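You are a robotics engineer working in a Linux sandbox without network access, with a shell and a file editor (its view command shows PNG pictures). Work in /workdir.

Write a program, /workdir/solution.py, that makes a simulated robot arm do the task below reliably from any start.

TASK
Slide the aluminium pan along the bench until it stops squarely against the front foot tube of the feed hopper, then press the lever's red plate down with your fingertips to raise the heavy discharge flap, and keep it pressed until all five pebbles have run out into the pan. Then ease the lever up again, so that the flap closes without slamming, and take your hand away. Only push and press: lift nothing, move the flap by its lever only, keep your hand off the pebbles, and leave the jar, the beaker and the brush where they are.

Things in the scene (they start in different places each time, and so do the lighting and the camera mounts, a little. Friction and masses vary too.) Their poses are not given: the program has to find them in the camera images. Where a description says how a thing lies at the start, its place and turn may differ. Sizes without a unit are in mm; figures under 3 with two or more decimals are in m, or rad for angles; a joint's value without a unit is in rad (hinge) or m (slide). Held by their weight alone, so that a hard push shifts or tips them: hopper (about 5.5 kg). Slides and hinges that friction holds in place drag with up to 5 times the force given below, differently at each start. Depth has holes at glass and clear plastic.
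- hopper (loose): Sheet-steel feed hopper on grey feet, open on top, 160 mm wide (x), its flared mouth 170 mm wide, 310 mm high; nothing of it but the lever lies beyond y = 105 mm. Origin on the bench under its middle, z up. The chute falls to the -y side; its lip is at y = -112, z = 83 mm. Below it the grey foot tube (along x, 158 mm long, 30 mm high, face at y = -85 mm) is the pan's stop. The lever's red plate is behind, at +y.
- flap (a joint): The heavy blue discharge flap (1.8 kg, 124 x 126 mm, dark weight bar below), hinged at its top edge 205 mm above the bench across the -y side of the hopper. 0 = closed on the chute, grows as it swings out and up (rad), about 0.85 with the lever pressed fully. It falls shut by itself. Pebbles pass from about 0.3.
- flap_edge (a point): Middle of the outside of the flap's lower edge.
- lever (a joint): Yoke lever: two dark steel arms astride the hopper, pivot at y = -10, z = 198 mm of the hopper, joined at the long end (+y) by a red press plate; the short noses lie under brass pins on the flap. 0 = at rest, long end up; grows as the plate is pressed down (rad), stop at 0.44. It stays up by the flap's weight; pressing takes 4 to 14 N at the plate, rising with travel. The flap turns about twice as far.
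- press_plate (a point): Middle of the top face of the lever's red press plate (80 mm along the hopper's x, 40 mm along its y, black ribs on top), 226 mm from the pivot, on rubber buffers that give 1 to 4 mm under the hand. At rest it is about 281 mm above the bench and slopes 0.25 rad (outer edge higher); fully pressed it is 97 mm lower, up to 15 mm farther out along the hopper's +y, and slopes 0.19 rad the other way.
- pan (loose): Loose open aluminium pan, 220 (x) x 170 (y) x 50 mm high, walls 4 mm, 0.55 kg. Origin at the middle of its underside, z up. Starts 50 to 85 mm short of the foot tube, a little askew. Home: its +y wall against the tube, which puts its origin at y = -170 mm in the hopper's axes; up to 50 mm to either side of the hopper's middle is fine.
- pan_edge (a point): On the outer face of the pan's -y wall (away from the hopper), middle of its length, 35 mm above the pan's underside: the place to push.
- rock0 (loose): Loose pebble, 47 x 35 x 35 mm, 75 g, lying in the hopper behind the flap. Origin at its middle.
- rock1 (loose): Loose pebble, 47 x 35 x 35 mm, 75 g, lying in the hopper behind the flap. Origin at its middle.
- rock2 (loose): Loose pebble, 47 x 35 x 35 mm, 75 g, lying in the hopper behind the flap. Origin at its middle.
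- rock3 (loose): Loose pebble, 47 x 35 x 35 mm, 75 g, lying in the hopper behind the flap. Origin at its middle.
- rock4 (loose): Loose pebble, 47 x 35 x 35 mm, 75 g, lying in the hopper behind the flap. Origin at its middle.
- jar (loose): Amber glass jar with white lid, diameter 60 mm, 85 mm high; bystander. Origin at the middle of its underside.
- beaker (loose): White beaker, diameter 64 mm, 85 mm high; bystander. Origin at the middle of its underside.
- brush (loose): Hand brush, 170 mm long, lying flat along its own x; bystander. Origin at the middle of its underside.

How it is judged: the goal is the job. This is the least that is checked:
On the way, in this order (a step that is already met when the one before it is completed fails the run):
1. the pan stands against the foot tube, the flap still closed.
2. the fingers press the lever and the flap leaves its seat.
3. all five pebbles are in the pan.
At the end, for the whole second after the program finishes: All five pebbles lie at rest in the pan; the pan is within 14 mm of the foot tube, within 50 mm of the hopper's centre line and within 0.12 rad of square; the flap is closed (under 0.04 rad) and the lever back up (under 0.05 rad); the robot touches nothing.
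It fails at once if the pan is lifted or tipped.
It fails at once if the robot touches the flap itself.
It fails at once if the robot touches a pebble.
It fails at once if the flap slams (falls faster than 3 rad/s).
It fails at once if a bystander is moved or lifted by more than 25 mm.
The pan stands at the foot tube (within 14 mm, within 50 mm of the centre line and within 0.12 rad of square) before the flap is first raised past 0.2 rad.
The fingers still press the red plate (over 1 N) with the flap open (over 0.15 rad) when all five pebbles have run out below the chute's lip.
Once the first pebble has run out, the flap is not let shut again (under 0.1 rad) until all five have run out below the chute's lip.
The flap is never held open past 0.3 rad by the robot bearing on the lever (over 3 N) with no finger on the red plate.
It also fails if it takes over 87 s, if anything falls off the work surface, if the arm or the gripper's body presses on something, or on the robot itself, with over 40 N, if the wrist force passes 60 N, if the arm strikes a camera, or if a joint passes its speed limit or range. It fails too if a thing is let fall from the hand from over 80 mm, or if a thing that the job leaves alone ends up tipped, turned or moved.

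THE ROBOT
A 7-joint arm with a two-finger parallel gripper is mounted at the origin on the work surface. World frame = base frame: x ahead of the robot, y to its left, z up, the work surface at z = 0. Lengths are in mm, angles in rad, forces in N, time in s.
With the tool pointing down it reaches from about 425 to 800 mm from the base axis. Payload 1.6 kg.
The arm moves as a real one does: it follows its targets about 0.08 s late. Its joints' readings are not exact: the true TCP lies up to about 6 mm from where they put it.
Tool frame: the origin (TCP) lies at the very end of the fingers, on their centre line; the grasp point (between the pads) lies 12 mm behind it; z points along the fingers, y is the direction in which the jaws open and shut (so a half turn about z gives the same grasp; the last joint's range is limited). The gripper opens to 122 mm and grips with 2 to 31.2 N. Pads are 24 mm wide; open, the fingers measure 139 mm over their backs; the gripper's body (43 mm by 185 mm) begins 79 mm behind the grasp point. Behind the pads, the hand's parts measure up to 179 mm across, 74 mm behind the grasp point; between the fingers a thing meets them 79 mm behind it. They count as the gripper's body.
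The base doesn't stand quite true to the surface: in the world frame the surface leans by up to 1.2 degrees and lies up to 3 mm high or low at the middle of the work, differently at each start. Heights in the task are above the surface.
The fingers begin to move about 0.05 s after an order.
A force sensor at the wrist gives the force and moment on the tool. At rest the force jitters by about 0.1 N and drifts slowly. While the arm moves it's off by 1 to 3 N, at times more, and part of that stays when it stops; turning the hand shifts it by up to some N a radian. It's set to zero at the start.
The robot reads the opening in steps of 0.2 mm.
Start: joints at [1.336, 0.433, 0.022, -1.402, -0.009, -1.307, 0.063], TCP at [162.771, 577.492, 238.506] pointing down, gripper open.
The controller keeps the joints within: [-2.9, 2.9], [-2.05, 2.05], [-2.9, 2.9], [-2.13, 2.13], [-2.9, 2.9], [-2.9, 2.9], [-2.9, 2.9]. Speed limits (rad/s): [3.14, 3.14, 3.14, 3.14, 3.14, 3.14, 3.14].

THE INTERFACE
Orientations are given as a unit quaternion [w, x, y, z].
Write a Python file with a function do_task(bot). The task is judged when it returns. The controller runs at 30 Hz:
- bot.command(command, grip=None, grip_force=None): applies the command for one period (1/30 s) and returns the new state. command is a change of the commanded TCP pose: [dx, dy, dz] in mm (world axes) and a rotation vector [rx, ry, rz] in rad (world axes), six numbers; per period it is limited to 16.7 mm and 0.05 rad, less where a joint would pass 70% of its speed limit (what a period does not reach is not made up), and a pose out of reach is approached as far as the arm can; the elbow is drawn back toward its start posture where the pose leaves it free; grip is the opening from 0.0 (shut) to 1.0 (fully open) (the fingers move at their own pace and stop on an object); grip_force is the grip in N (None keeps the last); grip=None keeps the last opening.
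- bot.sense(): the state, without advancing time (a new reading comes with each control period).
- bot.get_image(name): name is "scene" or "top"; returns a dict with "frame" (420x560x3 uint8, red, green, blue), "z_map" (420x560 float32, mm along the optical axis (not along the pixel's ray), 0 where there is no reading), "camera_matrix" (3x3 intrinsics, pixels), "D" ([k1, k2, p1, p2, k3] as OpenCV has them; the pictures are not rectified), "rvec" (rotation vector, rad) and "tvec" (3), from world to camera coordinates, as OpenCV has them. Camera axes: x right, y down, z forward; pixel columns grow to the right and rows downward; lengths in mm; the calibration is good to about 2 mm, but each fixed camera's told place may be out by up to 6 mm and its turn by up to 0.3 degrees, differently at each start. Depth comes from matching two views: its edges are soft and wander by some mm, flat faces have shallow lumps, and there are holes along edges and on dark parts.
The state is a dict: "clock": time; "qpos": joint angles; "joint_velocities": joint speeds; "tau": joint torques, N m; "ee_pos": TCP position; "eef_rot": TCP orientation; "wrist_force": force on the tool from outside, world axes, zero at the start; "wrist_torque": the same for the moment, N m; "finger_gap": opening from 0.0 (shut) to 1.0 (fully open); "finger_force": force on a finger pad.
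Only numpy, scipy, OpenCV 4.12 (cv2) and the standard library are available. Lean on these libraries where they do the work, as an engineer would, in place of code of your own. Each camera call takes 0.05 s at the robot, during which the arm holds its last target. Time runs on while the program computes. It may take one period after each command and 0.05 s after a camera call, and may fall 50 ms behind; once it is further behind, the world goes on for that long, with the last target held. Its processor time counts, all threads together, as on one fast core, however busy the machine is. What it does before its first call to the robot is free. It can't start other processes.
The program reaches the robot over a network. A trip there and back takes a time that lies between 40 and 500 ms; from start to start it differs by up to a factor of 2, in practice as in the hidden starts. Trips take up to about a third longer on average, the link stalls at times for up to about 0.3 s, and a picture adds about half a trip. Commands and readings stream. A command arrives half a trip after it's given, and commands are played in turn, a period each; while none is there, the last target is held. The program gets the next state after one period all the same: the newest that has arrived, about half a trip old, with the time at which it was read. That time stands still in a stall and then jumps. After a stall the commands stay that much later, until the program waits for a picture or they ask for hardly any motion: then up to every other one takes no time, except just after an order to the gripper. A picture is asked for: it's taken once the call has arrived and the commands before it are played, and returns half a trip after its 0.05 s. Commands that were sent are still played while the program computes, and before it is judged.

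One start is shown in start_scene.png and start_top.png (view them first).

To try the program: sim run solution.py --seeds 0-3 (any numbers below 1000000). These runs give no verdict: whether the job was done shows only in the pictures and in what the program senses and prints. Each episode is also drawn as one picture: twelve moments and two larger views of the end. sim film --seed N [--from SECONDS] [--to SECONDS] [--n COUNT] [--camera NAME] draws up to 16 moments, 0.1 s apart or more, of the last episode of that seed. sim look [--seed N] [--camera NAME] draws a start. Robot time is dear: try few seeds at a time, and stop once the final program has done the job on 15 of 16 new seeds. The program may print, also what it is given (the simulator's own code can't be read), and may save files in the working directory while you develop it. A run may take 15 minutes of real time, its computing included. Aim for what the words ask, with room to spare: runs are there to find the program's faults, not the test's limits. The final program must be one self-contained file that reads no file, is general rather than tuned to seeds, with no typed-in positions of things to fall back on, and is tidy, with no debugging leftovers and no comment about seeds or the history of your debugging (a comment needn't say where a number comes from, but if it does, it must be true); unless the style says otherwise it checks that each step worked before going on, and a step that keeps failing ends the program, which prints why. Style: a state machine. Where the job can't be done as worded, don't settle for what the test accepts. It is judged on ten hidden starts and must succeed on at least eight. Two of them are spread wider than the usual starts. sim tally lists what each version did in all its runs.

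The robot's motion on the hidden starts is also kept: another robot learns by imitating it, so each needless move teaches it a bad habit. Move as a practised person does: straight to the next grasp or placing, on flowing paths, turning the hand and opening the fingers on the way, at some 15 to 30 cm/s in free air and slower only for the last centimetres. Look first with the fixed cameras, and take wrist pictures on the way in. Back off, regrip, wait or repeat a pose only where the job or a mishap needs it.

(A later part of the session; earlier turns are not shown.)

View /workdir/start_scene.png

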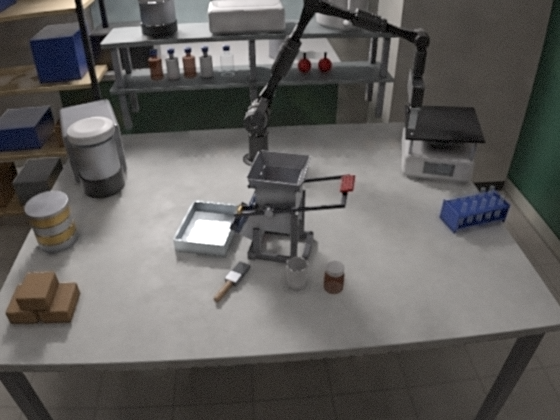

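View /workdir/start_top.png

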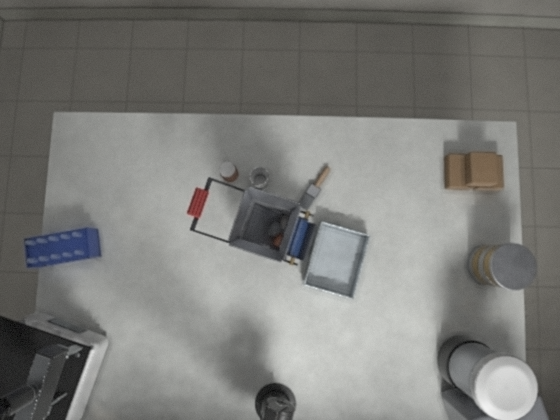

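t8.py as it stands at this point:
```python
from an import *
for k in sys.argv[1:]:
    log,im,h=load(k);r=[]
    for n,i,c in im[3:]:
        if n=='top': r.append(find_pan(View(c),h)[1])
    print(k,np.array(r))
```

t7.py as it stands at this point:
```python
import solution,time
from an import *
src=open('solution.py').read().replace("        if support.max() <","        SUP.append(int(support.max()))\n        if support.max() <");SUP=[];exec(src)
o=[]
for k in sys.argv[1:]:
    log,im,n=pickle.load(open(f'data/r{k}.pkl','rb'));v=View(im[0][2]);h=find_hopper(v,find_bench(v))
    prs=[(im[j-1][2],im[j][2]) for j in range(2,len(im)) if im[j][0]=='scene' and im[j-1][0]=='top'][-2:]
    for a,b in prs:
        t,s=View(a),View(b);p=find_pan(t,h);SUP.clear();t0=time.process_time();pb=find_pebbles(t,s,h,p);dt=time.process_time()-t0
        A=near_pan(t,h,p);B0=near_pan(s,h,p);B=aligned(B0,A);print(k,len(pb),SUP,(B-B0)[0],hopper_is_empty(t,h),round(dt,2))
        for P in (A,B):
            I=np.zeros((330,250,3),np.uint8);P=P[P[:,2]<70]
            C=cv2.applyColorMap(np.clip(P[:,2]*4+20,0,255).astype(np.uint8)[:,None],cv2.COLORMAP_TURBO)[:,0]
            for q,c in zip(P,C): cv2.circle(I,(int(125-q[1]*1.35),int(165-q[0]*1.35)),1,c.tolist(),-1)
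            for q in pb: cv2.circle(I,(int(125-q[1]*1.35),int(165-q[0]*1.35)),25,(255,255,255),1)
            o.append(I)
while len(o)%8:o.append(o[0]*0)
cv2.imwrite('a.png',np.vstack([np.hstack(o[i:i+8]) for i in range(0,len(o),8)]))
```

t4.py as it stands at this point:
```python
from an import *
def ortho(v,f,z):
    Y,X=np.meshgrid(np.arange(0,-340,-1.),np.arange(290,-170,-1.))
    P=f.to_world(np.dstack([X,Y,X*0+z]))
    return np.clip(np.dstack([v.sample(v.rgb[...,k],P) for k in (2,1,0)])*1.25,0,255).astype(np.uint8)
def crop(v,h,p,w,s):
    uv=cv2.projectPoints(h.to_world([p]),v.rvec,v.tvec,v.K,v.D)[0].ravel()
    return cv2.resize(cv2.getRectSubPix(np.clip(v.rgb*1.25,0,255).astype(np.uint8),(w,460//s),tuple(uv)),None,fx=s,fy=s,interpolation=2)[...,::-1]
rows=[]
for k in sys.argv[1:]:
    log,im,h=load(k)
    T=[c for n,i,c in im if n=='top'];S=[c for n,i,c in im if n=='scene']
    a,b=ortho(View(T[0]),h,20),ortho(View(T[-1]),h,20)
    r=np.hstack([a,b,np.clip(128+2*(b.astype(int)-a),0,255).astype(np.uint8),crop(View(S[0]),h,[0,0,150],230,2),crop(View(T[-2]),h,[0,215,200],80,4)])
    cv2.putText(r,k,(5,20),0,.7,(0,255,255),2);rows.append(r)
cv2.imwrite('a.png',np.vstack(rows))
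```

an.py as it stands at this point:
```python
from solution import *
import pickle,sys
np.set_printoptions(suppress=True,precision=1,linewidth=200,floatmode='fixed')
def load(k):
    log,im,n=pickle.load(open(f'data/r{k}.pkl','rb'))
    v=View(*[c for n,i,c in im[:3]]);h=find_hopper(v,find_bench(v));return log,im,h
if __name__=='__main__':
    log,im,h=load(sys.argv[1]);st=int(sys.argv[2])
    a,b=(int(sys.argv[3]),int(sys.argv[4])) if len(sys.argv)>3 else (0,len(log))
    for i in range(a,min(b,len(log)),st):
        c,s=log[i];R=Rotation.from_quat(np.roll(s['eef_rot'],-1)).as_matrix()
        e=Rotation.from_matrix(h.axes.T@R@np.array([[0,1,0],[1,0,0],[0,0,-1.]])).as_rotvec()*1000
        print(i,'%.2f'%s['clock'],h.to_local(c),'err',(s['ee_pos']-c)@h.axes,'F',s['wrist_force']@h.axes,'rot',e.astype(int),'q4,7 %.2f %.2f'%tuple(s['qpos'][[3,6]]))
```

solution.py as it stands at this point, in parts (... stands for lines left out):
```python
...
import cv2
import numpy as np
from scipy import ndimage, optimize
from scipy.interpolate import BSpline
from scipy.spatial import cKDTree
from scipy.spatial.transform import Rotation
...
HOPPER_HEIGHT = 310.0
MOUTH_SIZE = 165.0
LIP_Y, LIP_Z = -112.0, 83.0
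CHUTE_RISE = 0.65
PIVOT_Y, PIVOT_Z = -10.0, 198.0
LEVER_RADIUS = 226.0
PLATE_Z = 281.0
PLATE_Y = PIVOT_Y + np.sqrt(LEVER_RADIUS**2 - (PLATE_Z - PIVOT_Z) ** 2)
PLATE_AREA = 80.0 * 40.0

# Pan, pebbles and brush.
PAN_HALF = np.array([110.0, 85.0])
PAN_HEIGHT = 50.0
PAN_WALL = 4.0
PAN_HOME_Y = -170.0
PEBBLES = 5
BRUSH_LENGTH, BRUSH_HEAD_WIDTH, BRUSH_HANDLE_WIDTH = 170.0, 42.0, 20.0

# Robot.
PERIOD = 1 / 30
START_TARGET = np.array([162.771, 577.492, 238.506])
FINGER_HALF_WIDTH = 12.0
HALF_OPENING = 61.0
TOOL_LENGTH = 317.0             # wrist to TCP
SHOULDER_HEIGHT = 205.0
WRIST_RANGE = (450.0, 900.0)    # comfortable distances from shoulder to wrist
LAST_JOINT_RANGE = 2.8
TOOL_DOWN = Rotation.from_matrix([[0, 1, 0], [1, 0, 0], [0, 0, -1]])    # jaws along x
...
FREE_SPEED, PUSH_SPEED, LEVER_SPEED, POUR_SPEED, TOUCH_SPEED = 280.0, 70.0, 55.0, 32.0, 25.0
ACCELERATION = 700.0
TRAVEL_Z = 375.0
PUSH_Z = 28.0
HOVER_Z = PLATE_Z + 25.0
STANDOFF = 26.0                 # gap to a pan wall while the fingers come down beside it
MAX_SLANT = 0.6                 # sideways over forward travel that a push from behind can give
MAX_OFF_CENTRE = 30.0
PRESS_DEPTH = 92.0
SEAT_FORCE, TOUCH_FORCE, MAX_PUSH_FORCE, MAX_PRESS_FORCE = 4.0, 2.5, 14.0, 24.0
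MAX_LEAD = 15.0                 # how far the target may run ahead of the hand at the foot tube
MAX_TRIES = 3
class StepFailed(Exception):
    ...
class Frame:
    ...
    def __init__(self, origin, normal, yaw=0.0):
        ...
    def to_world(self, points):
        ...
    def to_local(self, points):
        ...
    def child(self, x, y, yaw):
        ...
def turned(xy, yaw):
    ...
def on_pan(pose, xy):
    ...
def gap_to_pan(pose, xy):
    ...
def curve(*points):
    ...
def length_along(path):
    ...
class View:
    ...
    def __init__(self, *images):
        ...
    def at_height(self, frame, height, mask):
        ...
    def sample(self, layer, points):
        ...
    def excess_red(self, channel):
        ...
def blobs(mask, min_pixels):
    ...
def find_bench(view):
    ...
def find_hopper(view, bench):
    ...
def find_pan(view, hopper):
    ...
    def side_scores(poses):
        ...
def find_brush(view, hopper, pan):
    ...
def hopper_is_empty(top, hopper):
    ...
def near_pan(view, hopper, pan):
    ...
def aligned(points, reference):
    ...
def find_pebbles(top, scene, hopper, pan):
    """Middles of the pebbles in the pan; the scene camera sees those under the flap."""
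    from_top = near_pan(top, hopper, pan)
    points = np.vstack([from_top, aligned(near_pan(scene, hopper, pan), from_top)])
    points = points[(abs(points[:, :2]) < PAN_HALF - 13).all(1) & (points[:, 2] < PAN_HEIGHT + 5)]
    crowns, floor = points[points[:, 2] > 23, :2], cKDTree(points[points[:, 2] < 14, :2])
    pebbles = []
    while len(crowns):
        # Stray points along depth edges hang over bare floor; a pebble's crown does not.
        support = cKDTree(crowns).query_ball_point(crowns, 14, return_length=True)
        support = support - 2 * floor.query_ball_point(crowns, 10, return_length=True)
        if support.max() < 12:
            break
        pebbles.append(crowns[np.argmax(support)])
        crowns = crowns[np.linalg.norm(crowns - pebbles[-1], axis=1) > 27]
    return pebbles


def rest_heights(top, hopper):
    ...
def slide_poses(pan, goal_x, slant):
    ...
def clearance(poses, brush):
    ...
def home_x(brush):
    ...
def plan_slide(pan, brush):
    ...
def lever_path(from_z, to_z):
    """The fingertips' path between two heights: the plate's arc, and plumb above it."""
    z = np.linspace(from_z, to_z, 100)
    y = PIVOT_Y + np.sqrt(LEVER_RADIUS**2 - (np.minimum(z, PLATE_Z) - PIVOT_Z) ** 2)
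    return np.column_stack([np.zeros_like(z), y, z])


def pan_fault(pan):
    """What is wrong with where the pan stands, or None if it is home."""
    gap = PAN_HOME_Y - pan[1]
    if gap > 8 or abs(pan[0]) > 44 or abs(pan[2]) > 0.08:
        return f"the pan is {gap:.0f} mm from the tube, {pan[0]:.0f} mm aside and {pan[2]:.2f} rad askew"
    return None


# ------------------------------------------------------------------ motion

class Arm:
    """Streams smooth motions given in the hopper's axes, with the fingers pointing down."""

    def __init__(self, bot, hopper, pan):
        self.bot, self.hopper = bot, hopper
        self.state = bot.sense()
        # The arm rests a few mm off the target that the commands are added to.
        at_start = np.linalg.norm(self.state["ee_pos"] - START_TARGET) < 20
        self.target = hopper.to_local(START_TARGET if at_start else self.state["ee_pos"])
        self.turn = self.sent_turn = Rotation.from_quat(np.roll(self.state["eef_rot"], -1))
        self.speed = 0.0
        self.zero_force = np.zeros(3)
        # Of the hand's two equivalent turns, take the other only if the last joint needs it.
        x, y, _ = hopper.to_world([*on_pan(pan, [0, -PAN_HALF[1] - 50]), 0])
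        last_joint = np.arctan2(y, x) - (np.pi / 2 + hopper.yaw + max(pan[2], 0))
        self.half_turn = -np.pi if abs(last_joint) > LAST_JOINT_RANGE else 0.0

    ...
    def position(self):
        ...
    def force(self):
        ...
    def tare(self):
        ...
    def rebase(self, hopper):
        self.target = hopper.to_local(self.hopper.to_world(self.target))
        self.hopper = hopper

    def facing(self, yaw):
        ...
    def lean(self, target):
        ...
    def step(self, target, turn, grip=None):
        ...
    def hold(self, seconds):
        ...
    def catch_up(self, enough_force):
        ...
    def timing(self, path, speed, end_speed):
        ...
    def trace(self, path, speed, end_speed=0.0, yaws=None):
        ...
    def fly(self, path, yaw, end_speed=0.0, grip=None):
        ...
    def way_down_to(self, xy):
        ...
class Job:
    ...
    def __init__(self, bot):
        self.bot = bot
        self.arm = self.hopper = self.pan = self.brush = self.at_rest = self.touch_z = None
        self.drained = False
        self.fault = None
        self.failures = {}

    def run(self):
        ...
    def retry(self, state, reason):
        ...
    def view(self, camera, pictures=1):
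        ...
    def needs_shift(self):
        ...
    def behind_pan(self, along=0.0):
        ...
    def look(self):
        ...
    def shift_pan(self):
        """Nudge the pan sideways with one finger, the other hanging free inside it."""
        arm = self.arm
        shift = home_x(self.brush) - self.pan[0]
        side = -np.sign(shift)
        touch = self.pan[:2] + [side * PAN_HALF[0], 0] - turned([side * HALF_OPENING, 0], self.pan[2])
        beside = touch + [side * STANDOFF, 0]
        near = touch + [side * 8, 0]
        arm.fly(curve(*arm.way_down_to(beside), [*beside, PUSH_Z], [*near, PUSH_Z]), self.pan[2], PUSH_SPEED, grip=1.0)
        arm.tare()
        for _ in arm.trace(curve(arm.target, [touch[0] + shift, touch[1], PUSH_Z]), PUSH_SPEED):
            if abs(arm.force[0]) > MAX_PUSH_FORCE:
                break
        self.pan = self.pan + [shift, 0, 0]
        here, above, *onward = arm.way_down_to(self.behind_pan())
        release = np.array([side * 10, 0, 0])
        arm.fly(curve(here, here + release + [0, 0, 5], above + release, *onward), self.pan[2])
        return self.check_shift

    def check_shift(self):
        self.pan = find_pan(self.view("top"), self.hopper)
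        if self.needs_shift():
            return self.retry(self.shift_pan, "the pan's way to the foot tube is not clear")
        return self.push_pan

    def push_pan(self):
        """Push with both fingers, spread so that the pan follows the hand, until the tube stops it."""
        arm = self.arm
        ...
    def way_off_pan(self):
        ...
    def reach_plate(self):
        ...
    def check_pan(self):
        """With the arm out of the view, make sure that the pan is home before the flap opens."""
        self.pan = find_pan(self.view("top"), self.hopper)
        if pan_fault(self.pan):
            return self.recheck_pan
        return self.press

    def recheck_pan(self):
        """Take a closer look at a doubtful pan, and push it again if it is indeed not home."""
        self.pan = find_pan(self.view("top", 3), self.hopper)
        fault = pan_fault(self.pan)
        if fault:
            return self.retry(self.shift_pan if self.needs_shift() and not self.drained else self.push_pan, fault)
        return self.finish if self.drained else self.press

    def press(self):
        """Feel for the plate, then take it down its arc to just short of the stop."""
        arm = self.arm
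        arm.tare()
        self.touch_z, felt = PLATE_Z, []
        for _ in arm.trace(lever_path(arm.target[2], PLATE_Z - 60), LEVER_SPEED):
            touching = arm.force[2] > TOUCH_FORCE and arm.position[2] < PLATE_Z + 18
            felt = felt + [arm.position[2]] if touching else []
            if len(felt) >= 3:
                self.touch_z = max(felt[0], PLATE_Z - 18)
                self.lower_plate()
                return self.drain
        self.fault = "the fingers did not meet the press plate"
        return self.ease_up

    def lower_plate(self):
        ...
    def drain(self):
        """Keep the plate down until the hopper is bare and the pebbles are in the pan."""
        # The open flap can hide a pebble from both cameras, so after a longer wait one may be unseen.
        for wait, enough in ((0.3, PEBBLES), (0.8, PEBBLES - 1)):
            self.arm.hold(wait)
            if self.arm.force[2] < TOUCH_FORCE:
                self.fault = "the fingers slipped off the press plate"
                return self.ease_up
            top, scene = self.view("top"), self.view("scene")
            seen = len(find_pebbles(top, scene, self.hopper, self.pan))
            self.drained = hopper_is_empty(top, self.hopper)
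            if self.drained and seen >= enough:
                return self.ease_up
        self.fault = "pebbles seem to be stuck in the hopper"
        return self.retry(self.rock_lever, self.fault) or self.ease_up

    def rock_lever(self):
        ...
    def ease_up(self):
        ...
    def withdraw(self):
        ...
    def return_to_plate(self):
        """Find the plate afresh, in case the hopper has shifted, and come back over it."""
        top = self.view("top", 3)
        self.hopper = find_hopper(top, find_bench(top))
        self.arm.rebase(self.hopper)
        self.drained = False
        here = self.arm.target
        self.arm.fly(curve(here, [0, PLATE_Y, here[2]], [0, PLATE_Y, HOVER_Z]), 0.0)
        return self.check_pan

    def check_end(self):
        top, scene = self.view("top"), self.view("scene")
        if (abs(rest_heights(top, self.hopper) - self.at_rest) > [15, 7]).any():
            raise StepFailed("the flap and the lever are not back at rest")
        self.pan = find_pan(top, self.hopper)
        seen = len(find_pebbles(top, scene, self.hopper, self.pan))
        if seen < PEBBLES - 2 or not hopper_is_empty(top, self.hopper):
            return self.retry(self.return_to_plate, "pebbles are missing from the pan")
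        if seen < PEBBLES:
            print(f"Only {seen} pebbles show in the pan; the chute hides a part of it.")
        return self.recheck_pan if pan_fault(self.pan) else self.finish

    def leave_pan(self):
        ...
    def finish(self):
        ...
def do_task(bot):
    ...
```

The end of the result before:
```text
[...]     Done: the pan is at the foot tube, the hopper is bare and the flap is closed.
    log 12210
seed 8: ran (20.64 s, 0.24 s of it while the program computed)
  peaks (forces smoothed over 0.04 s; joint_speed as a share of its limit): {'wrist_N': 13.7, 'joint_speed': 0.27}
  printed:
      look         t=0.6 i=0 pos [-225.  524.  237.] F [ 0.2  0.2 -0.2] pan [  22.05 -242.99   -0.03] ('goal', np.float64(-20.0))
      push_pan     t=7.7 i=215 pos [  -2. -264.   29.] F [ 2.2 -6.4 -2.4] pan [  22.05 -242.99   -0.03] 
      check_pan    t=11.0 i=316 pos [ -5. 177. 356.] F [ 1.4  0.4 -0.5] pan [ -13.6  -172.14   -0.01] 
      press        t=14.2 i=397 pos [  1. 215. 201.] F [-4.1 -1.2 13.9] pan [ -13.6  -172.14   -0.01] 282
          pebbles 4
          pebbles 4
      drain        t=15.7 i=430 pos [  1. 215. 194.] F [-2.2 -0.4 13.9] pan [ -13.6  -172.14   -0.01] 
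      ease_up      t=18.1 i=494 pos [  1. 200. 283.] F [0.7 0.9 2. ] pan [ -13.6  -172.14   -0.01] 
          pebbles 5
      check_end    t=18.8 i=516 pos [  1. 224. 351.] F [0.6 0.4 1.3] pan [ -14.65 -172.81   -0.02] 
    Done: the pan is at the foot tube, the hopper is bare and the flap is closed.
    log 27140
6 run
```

```bash
cd /workdir; K="26131 11366 12760 9299 12210 27140"; python3 t8.py $K; python3 t7.py $K; cp a.png b.png; python3 t4.py $K; python3 -c "
import cv2;a=cv2.imread('a.png');cv2.imwrite('a.png',cv2.resize(a,None,fx=.7,fy=.7,interpolation=3))"; python3 an.py 26131 2 170 215
```

View /workdir/a.png

View /workdir/b.png

```text
26131 [-168.5 -173.0 -173.0 -173.3 -172.3 -171.0 -171.9 -171.1]
11366 [-171.0 -173.9 -173.6 -173.4]
12760 [-174.9 -177.1 -177.0 -177.5]
9299 [-170.6 -174.2 -173.9 -173.9]
12210 [-227.3 -170.0 -171.0 -171.0 -171.8]
27140 [-172.1 -173.8 -173.3 -172.8]
26131 3 [72, 44, 31, -3] [-6.4  5.3  7.6] True 0.03
26131 5 [76, 60, 39, 38, 32, 0] [-4.8  8.3  7.4] True 0.03
11366 5 [87, 43, 39, 31, 12, 8] [ 3.7 -4.3 12.2] True 0.03
11366 6 [99, 81, 78, 73, 44, 17, 9] [ 2.6 -4.8 12.3] True 0.03
12760 5 [56, 54, 32, 26, 14, 10] [ -3.9  -4.5 -16.1] True 0.02
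12760 5 [79, 77, 66, 46, 44, 1] [ -4.1  -1.3 -17.1] True 0.02
9299 4 [98, 88, 52, 49, 11] [-3.4  2.3 -3.2] True 0.03
9299 5 [89, 54, 52, 50, 45, -4] [-3.0  1.4 -3.1] True 0.03
12210 4 [88, 63, 60, 17, 1] [-4.4 -2.7  5.6] True 0.03
12210 5 [85, 74, 61, 54, 49, -5] [-4.8 -4.2  5.5] True 0.03
27140 4 [86, 86, 40, 34, 8] [-8.0 -3.8  3.9] True 0.03
27140 5 [82, 78, 68, 49, 44, 4] [-6.7 -5.6  3.5] True 0.03
170 6.22 [  -9.6 -291.4   28.0] err [ 5.5 -9.2 -0.3] F [ 0.8  0.7 -0.3] rot [ 7 -7 -7] q4,7 -1.33 -2.09
172 6.29 [ -11.7 -287.3   28.0] err [ 5.4 -9.3  0.0] F [ 1.2 -0.6 -0.8] rot [ 6 -7 -6] q4,7 -1.34 -2.09
174 6.37 [ -11.7 -282.8   28.0] err [ 2.9 -9.3  0.2] F [ 0.5  0.2 -1.3] rot [ 6 -7 -6] q4,7 -1.36 -2.09
176 6.42 [ -11.7 -279.1   28.0] err [ 0.9 -9.5  0.3] F [ 1.4  0.2 -0.3] rot [ 6 -7 -6] q4,7 -1.37 -2.08
178 6.49 [ -11.7 -276.1   28.0] err [-0.3 -8.6  0.4] F [ 0.3 -0.8 -1.1] rot [ 5 -6 -4] q4,7 -1.38 -2.08
180 6.56 [ -11.7 -273.8   28.0] err [-0.4 -6.9  0.3] F [ 0.3  0.3 -0.2] rot [ 6 -6  0] q4,7 -1.39 -2.08
182 6.63 [ -11.7 -271.9   28.0] err [ 0.0 -4.6  0.3] F [ 0.5 -0.4  0.0] rot [ 6 -6  3] q4,7 -1.39 -2.08
184 6.69 [ -11.7 -270.2   28.0] err [ 0.2 -4.0  0.3] F [-0.4 -0.6  0.4] rot [ 6 -7  3] q4,7 -1.40 -2.07
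186 6.76 [ -11.7 -268.6   28.0] err [ 0.2 -4.3  0.4] F [ 0.9 -1.1 -0.1] rot [ 4 -7  1] q4,7 -1.40 -2.07
188 6.83 [ -11.7 -266.9   28.0] err [ 0.2 -6.0  0.4] F [ 1.3 -1.2 -1.2] rot [ 0 -7  1] q4,7 -1.40 -2.06
190 6.89 [ -11.7 -265.2   28.0] err [-0.0 -7.7  0.5] F [ 1.9 -3.3 -2.1] rot [-2 -7  1] q4,7 -1.41 -2.06
192 6.96 [ -11.7 -263.6   28.0] err [-0.8 -9.5  0.6] F [ 1.8 -3.4 -2.1] rot [-3 -7 -1] q4,7 -1.41 -2.06
194 7.03 [ -11.7 -261.9   28.0] err [ -2.3 -11.5   0.7] F [ 2.1 -4.1 -2.2] rot [-5 -6 -7] q4,7 -1.41 -2.05
196 7.09 [ -11.7 -265.1   28.0] err [-3.1 -8.3  1.1] F [ 2.6 -5.9 -2.2] rot [ -6  -6 -10] q4,7 -1.41 -2.05
198 7.16 [ -11.7 -271.4   28.1] err [-3.2 -2.0  1.5] F [ 2.7 -6.8 -2.2] rot [ -8  -6 -10] q4,7 -1.42 -2.05
200 7.22 [ -11.7 -279.8   29.1] err [-3.1  6.4  0.3] F [ 2.4 -7.1 -2.5] rot [-8 -6 -9] q4,7 -1.42 -2.05
202 7.29 [ -11.7 -285.7   32.2] err [-3.2 12.3 -2.4] F [ 1.7 -4.4 -3.6] rot [-1 -6 -8] q4,7 -1.41 -2.05
204 7.37 [ -11.7 -289.6   38.0] err [-2.0 16.5 -5.6] F [-1.2 -0.3 -0.3] rot [ 9 -5 -2] q4,7 -1.40 -2.06
206 7.42 [ -11.7 -292.3   47.5] err [  0.9  18.1 -12.6] F [ 0.7  1.6 -0.4] rot [ 17 -10  -8] q4,7 -1.39 -2.06
208 7.49 [ -11.7 -294.0   60.4] err [  2.4  14.9 -20.6] F [0.7 0.5 0.7] rot [ 13 -11  -2] q4,7 -1.38 -2.07
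210 7.56 [ -11.7 -294.9   76.5] err [  2.6  11.1 -31.6] F [ 0.1  0.4 -0.4] rot [12 -8  0] q4,7 -1.36 -2.07
212 7.63 [ -11.6 -294.5   94.9] err [ -0.4   7.7 -42.6] F [-0.6  0.9 -1.6] rot [18  0 -3] q4,7 -1.35 -2.07
214 7.70 [ -11.4 -292.7  113.3] err [ -2.6   2.8 -47.5] F [-0.9 -0.8 -0.4] rot [18  4 -5] q4,7 -1.33 -2.07
```

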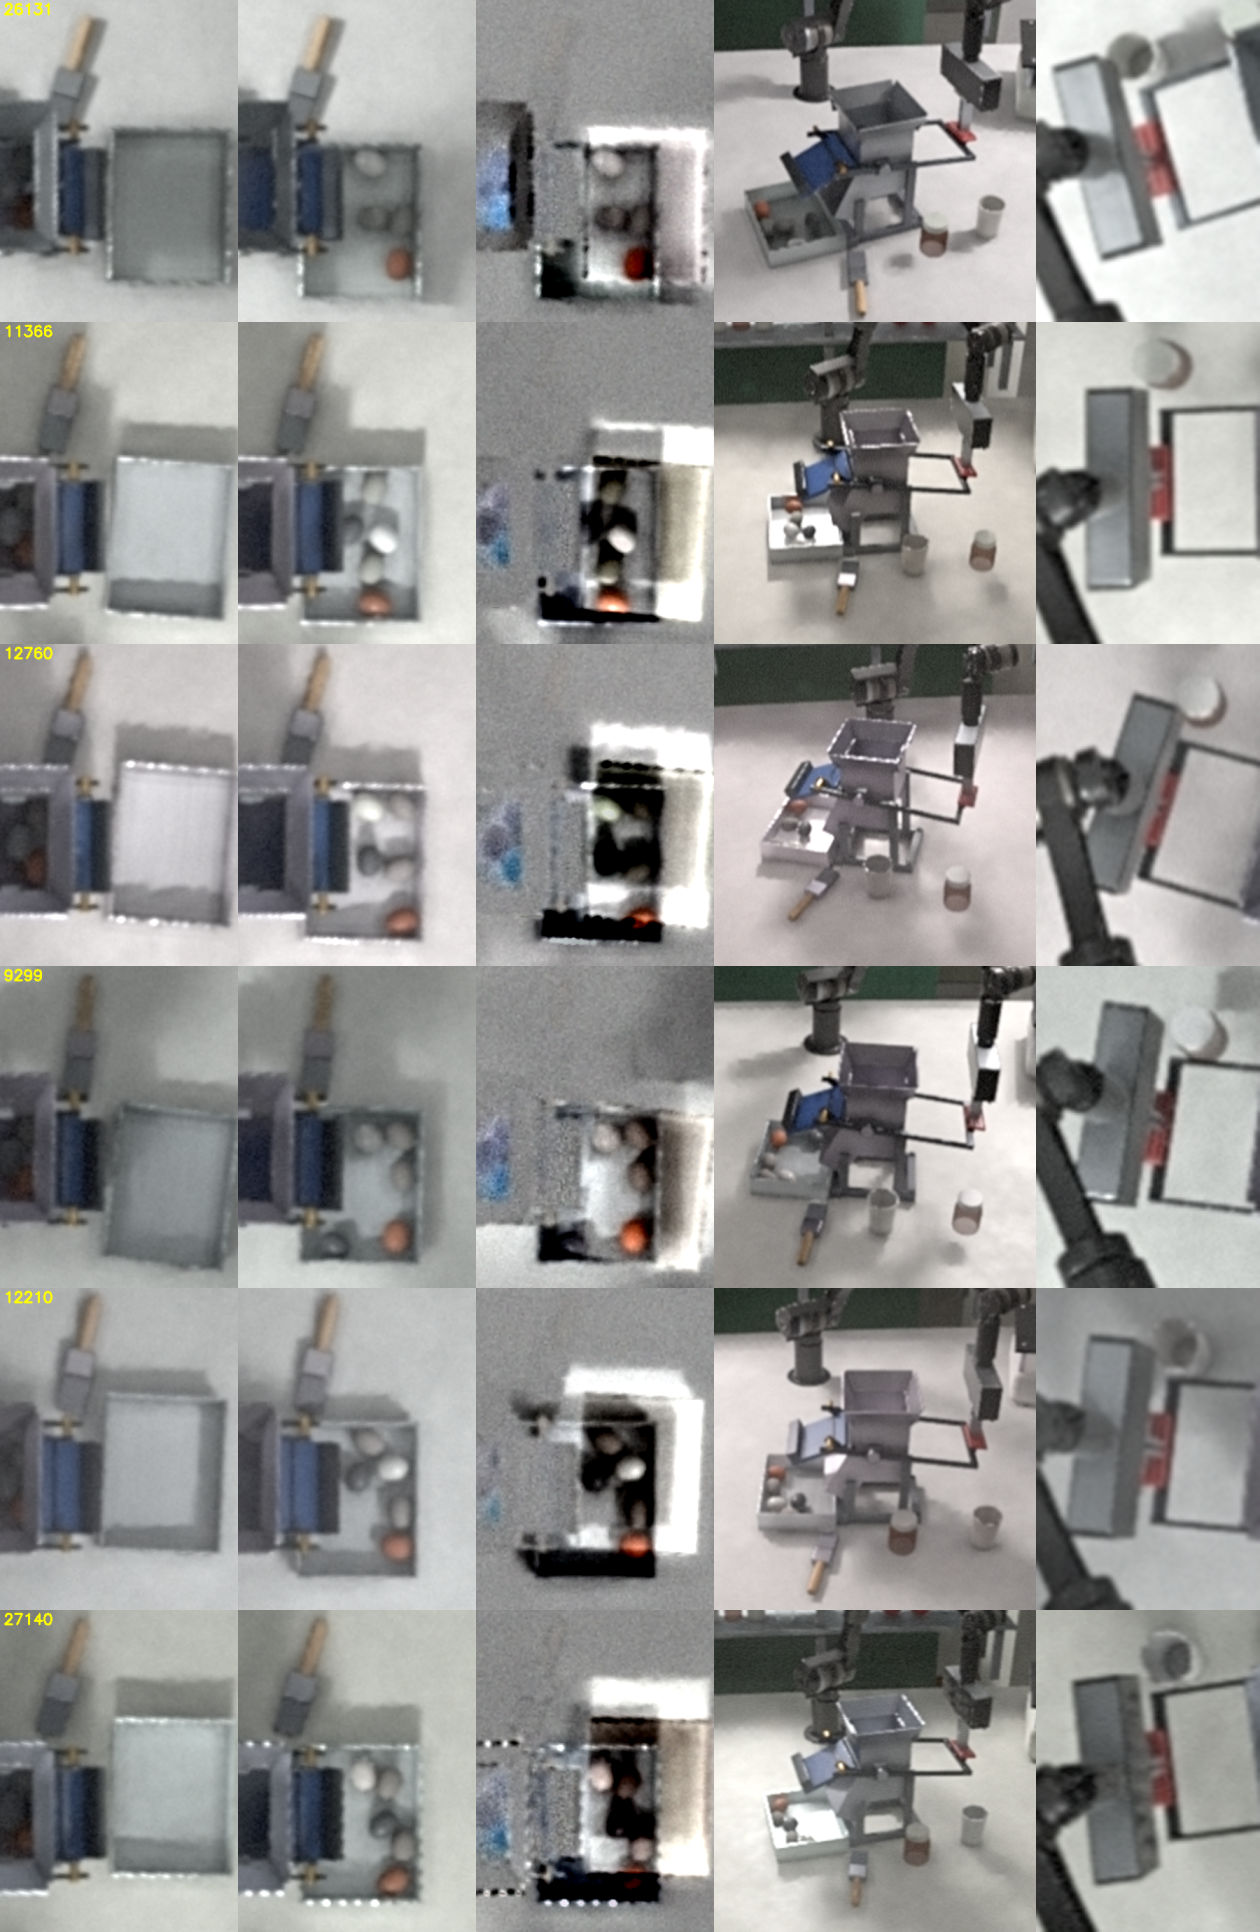

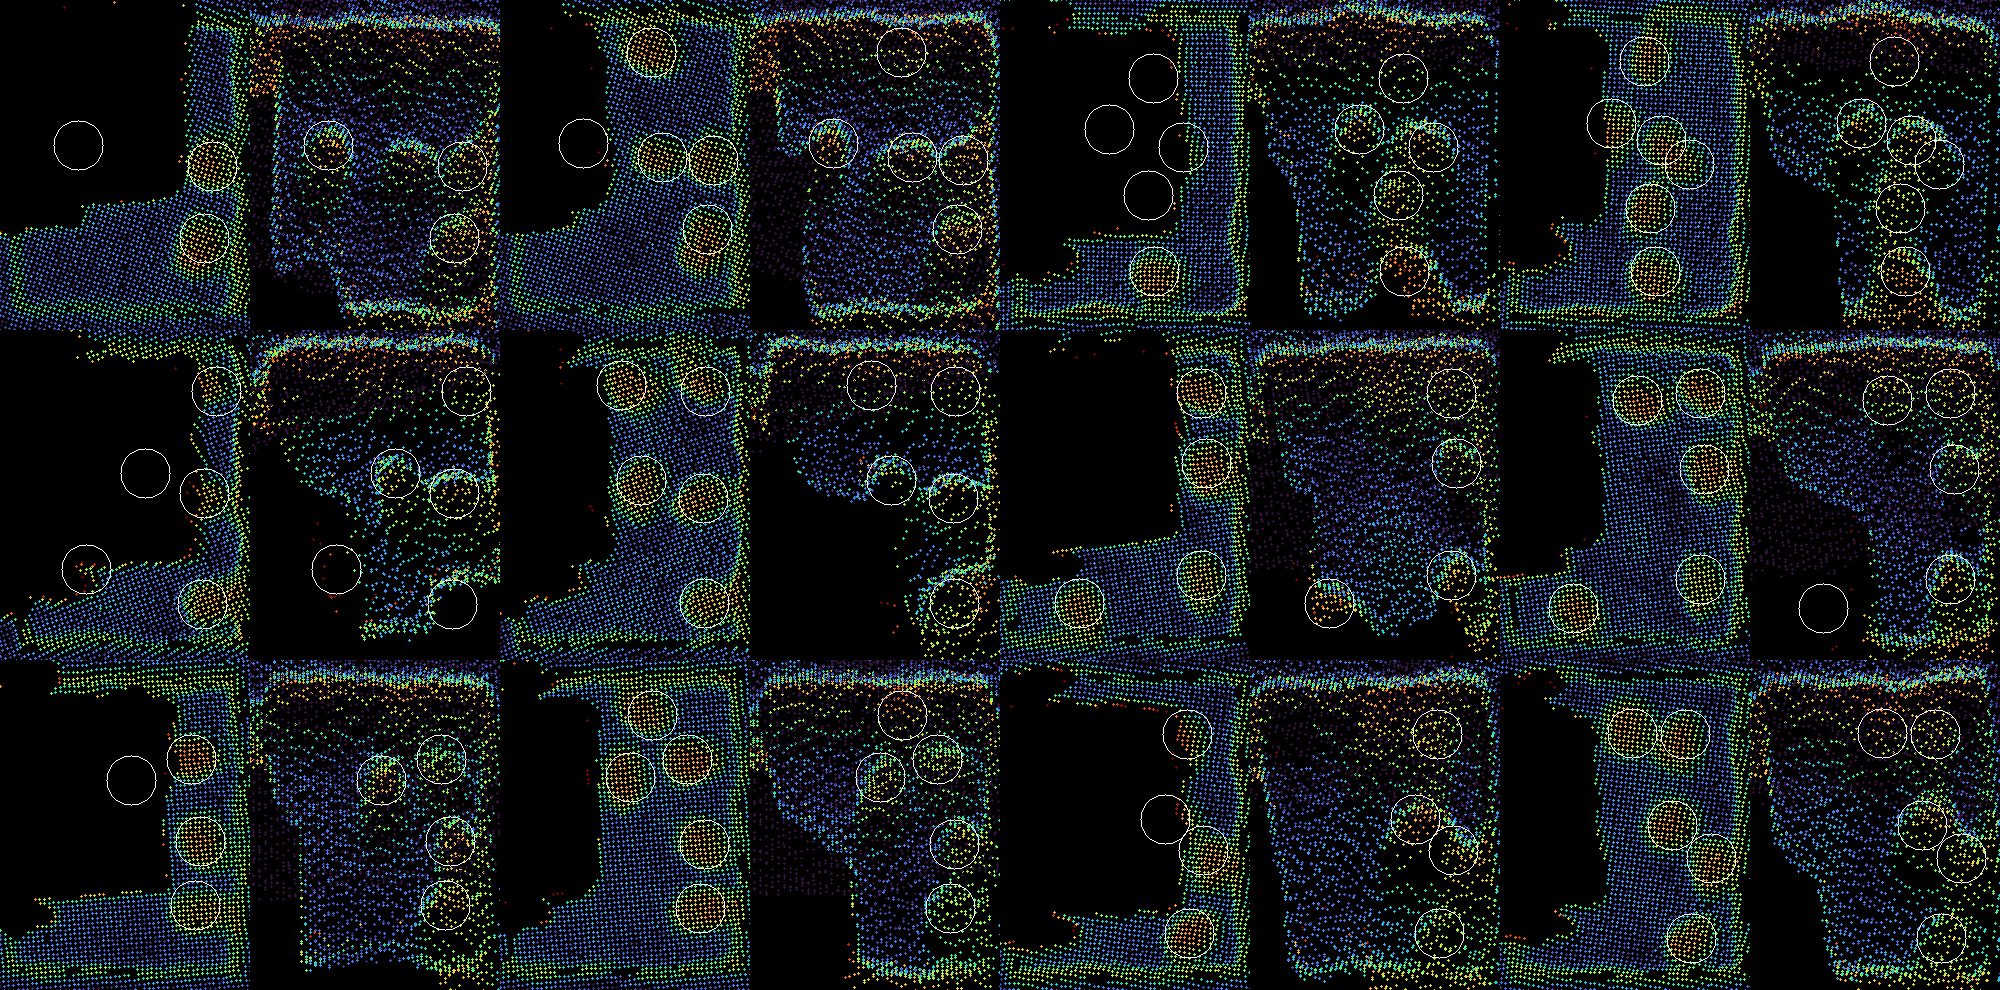

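```bash
cd /workdir; cat edlib.py > ed.py; cat >> ed.py <<'E'
rep('''        # The open flap can hide a pebble from both cameras, so after a longer wait one may be unseen.
        for wait, enough in ((0.3, PEBBLES), (0.8, PEBBLES - 1)):
''','''        # The open flap hides part of the pan; those not seen must be too few to be jammed.
        for wait in (0.5, 0.8):
''')
rep("if self.drained and seen >= enough:","if self.drained and PEBBLES - seen < PEBBLES_TO_JAM:")
rep("if seen < PEBBLES - 2 or","if PEBBLES - seen >= PEBBLES_TO_JAM or")
rep("PEBBLES = 5\n","PEBBLES = 5\nPEBBLES_TO_JAM = 3              # fewer cannot bridge the chute\n")
rep("axis=1) > 27]","axis=1) > 28]")
rep('''def pan_fault(pan):''','''def pan_fault(pan, home_y):''')
rep("gap = PAN_HOME_Y - pan[1]","gap = home_y - pan[1]")
s=s.replace("pan_fault(self.pan)","pan_fault(self.pan, self.home_y)")
rep("        self.drained = False\n        self.fault","        self.home_y = PAN_HOME_Y\n        self.shift_trim = 0.0\n        self.drained = False\n        self.fault")
rep('''        arm.tare()
        self.touch_z, felt''','''        arm.tare()
        # The seated pan is a second measurement of where the foot tube is.
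        self.home_y = (PAN_HOME_Y + self.pan[1]) / 2
        self.touch_z, felt''')
rep("[touch[0] + shift, touch[1], PUSH_Z]","[touch[0] + shift + self.shift_trim, touch[1], PUSH_Z]")
rep('''    def check_shift(self):
        self.pan = find_pan(self.view("top"), self.hopper)
''','''    def check_shift(self):
        expected, self.pan = self.pan, find_pan(self.view("top"), self.hopper)
        self.shift_trim += expected[0] - self.pan[0]
''')
rep('''        self.bot, self.hopper = bot, hopper
''','''        self.bot, self.hopper = bot, levelled(hopper)
''')
rep("self.target = hopper.to_local(START","self.target = self.hopper.to_local(START")
rep('''        self.target = hopper.to_local(self.hopper.to_world(self.target))
        self.hopper = hopper
''','''        old, self.hopper = self.hopper, levelled(hopper)
        self.target = self.hopper.to_local(old.to_world(self.target))
''')
rep('''class Arm:''','''def levelled(hopper):
    """The hopper's frame less the camera's height error: amid the work the bench is near z = 0."""
    height = hopper.to_world([0, LIP_Y, 0])[2]
    return Frame(hopper.origin - [0, 0, height - np.clip(height, -2, 2)], hopper.axes[:, 2], hopper.yaw)


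class Arm:''')
open('solution.py','w').write(s)
E
python3 ed.py
cat > fake.py <<'E'
from solution import *
np.set_printoptions(suppress=True,precision=2)
class Bot:
    def __init__(s): s.p=START_TARGET.copy();s.r=Rotation.from_quat([.7966,.6044,0,0]);s.log=[]
    def sense(s): return dict(ee_pos=s.p.copy(),eef_rot=np.roll(s.r.as_quat(),1),wrist_force=np.zeros(3))
    def command(s,c,grip=None):
        assert np.isfinite(c).all()
        s.p=s.p+c[:3];s.r=Rotation.from_rotvec(c[3:])*s.r;s.log.append((s.p,s.r.as_matrix(),c));return s.sense()
rng=np.random.default_rng(0);R=[]
for n in range(150):
    b=Bot();j=Job(b);j.hopper=h=Frame([rng.uniform(430,660),rng.uniform(-70,180),0],np.array([0,0,1.]),rng.uniform(-.55,.6))
    j.pan=np.array([rng.uniform(-40,40),rng.uniform(-265,-215),rng.uniform(-.2,.2)]);j.brush=np.array([[x,y] for x in (105,130,160) for y in (-70,-90,-110.)])
    j.arm=Arm(b,h,j.pan);sh=j.needs_shift()
    if sh: j.shift_pan()
    j.push_pan();j.reach_plate()
    if n%3==0: j.pan=np.array([-20,-182,0.]);j.push_pan();j.leave_pan();j.push_pan()
    P=np.array([l[0] for l in b.log]);M=np.array([l[1] for l in b.log]);C=np.array([l[2] for l in b.log]);L=h.to_local(P)
    def d(lo,hi): return np.linalg.norm(np.maximum(np.maximum(np.array(lo)-[70,12,0]-L,L-np.array(hi)-[70,12,0]),0),axis=1).min()
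    q7=np.arctan2(P[:,1],P[:,0])-np.unwrap(np.arctan2(M[:,1,0],M[:,0,0]))
    R.append([d([-85,-80,0],[85,105,310]),d([-95,-150,0],[95,-80,205]),d([-85,100,0],[85,222,287]),np.linalg.norm(C[:,:3],axis=1).max(),np.linalg.norm(C[:,3:],axis=1).max()*100,abs(q7).max(),np.arccos(-M[:,2,2].clip(-1,1)).max(),np.linalg.norm(np.diff(C[:,:3],axis=0),axis=1).max()*900,sh,j.arm.half_turn!=0,len(P)/30])
R=np.array(R);print('mouth flap plate step rot q7 lean acc shift half T');print(R.min(0));print(np.median(R,0));print(R.max(0))
E
python3 fake.py
```

```text
mouth flap plate step rot q7 lean acc shift half T
[  10.7    19.85   19.      9.29    0.09    1.41    0.   1752.83    0.
    0.     10.17]
[  55.85   75.     19.      9.3     0.71    2.15    0.   2147.78    0.
    0.     12.65]
[  59.54   75.     19.      9.33    3.2     2.68    0.38 2968.8     1.
    0.     24.63]
```

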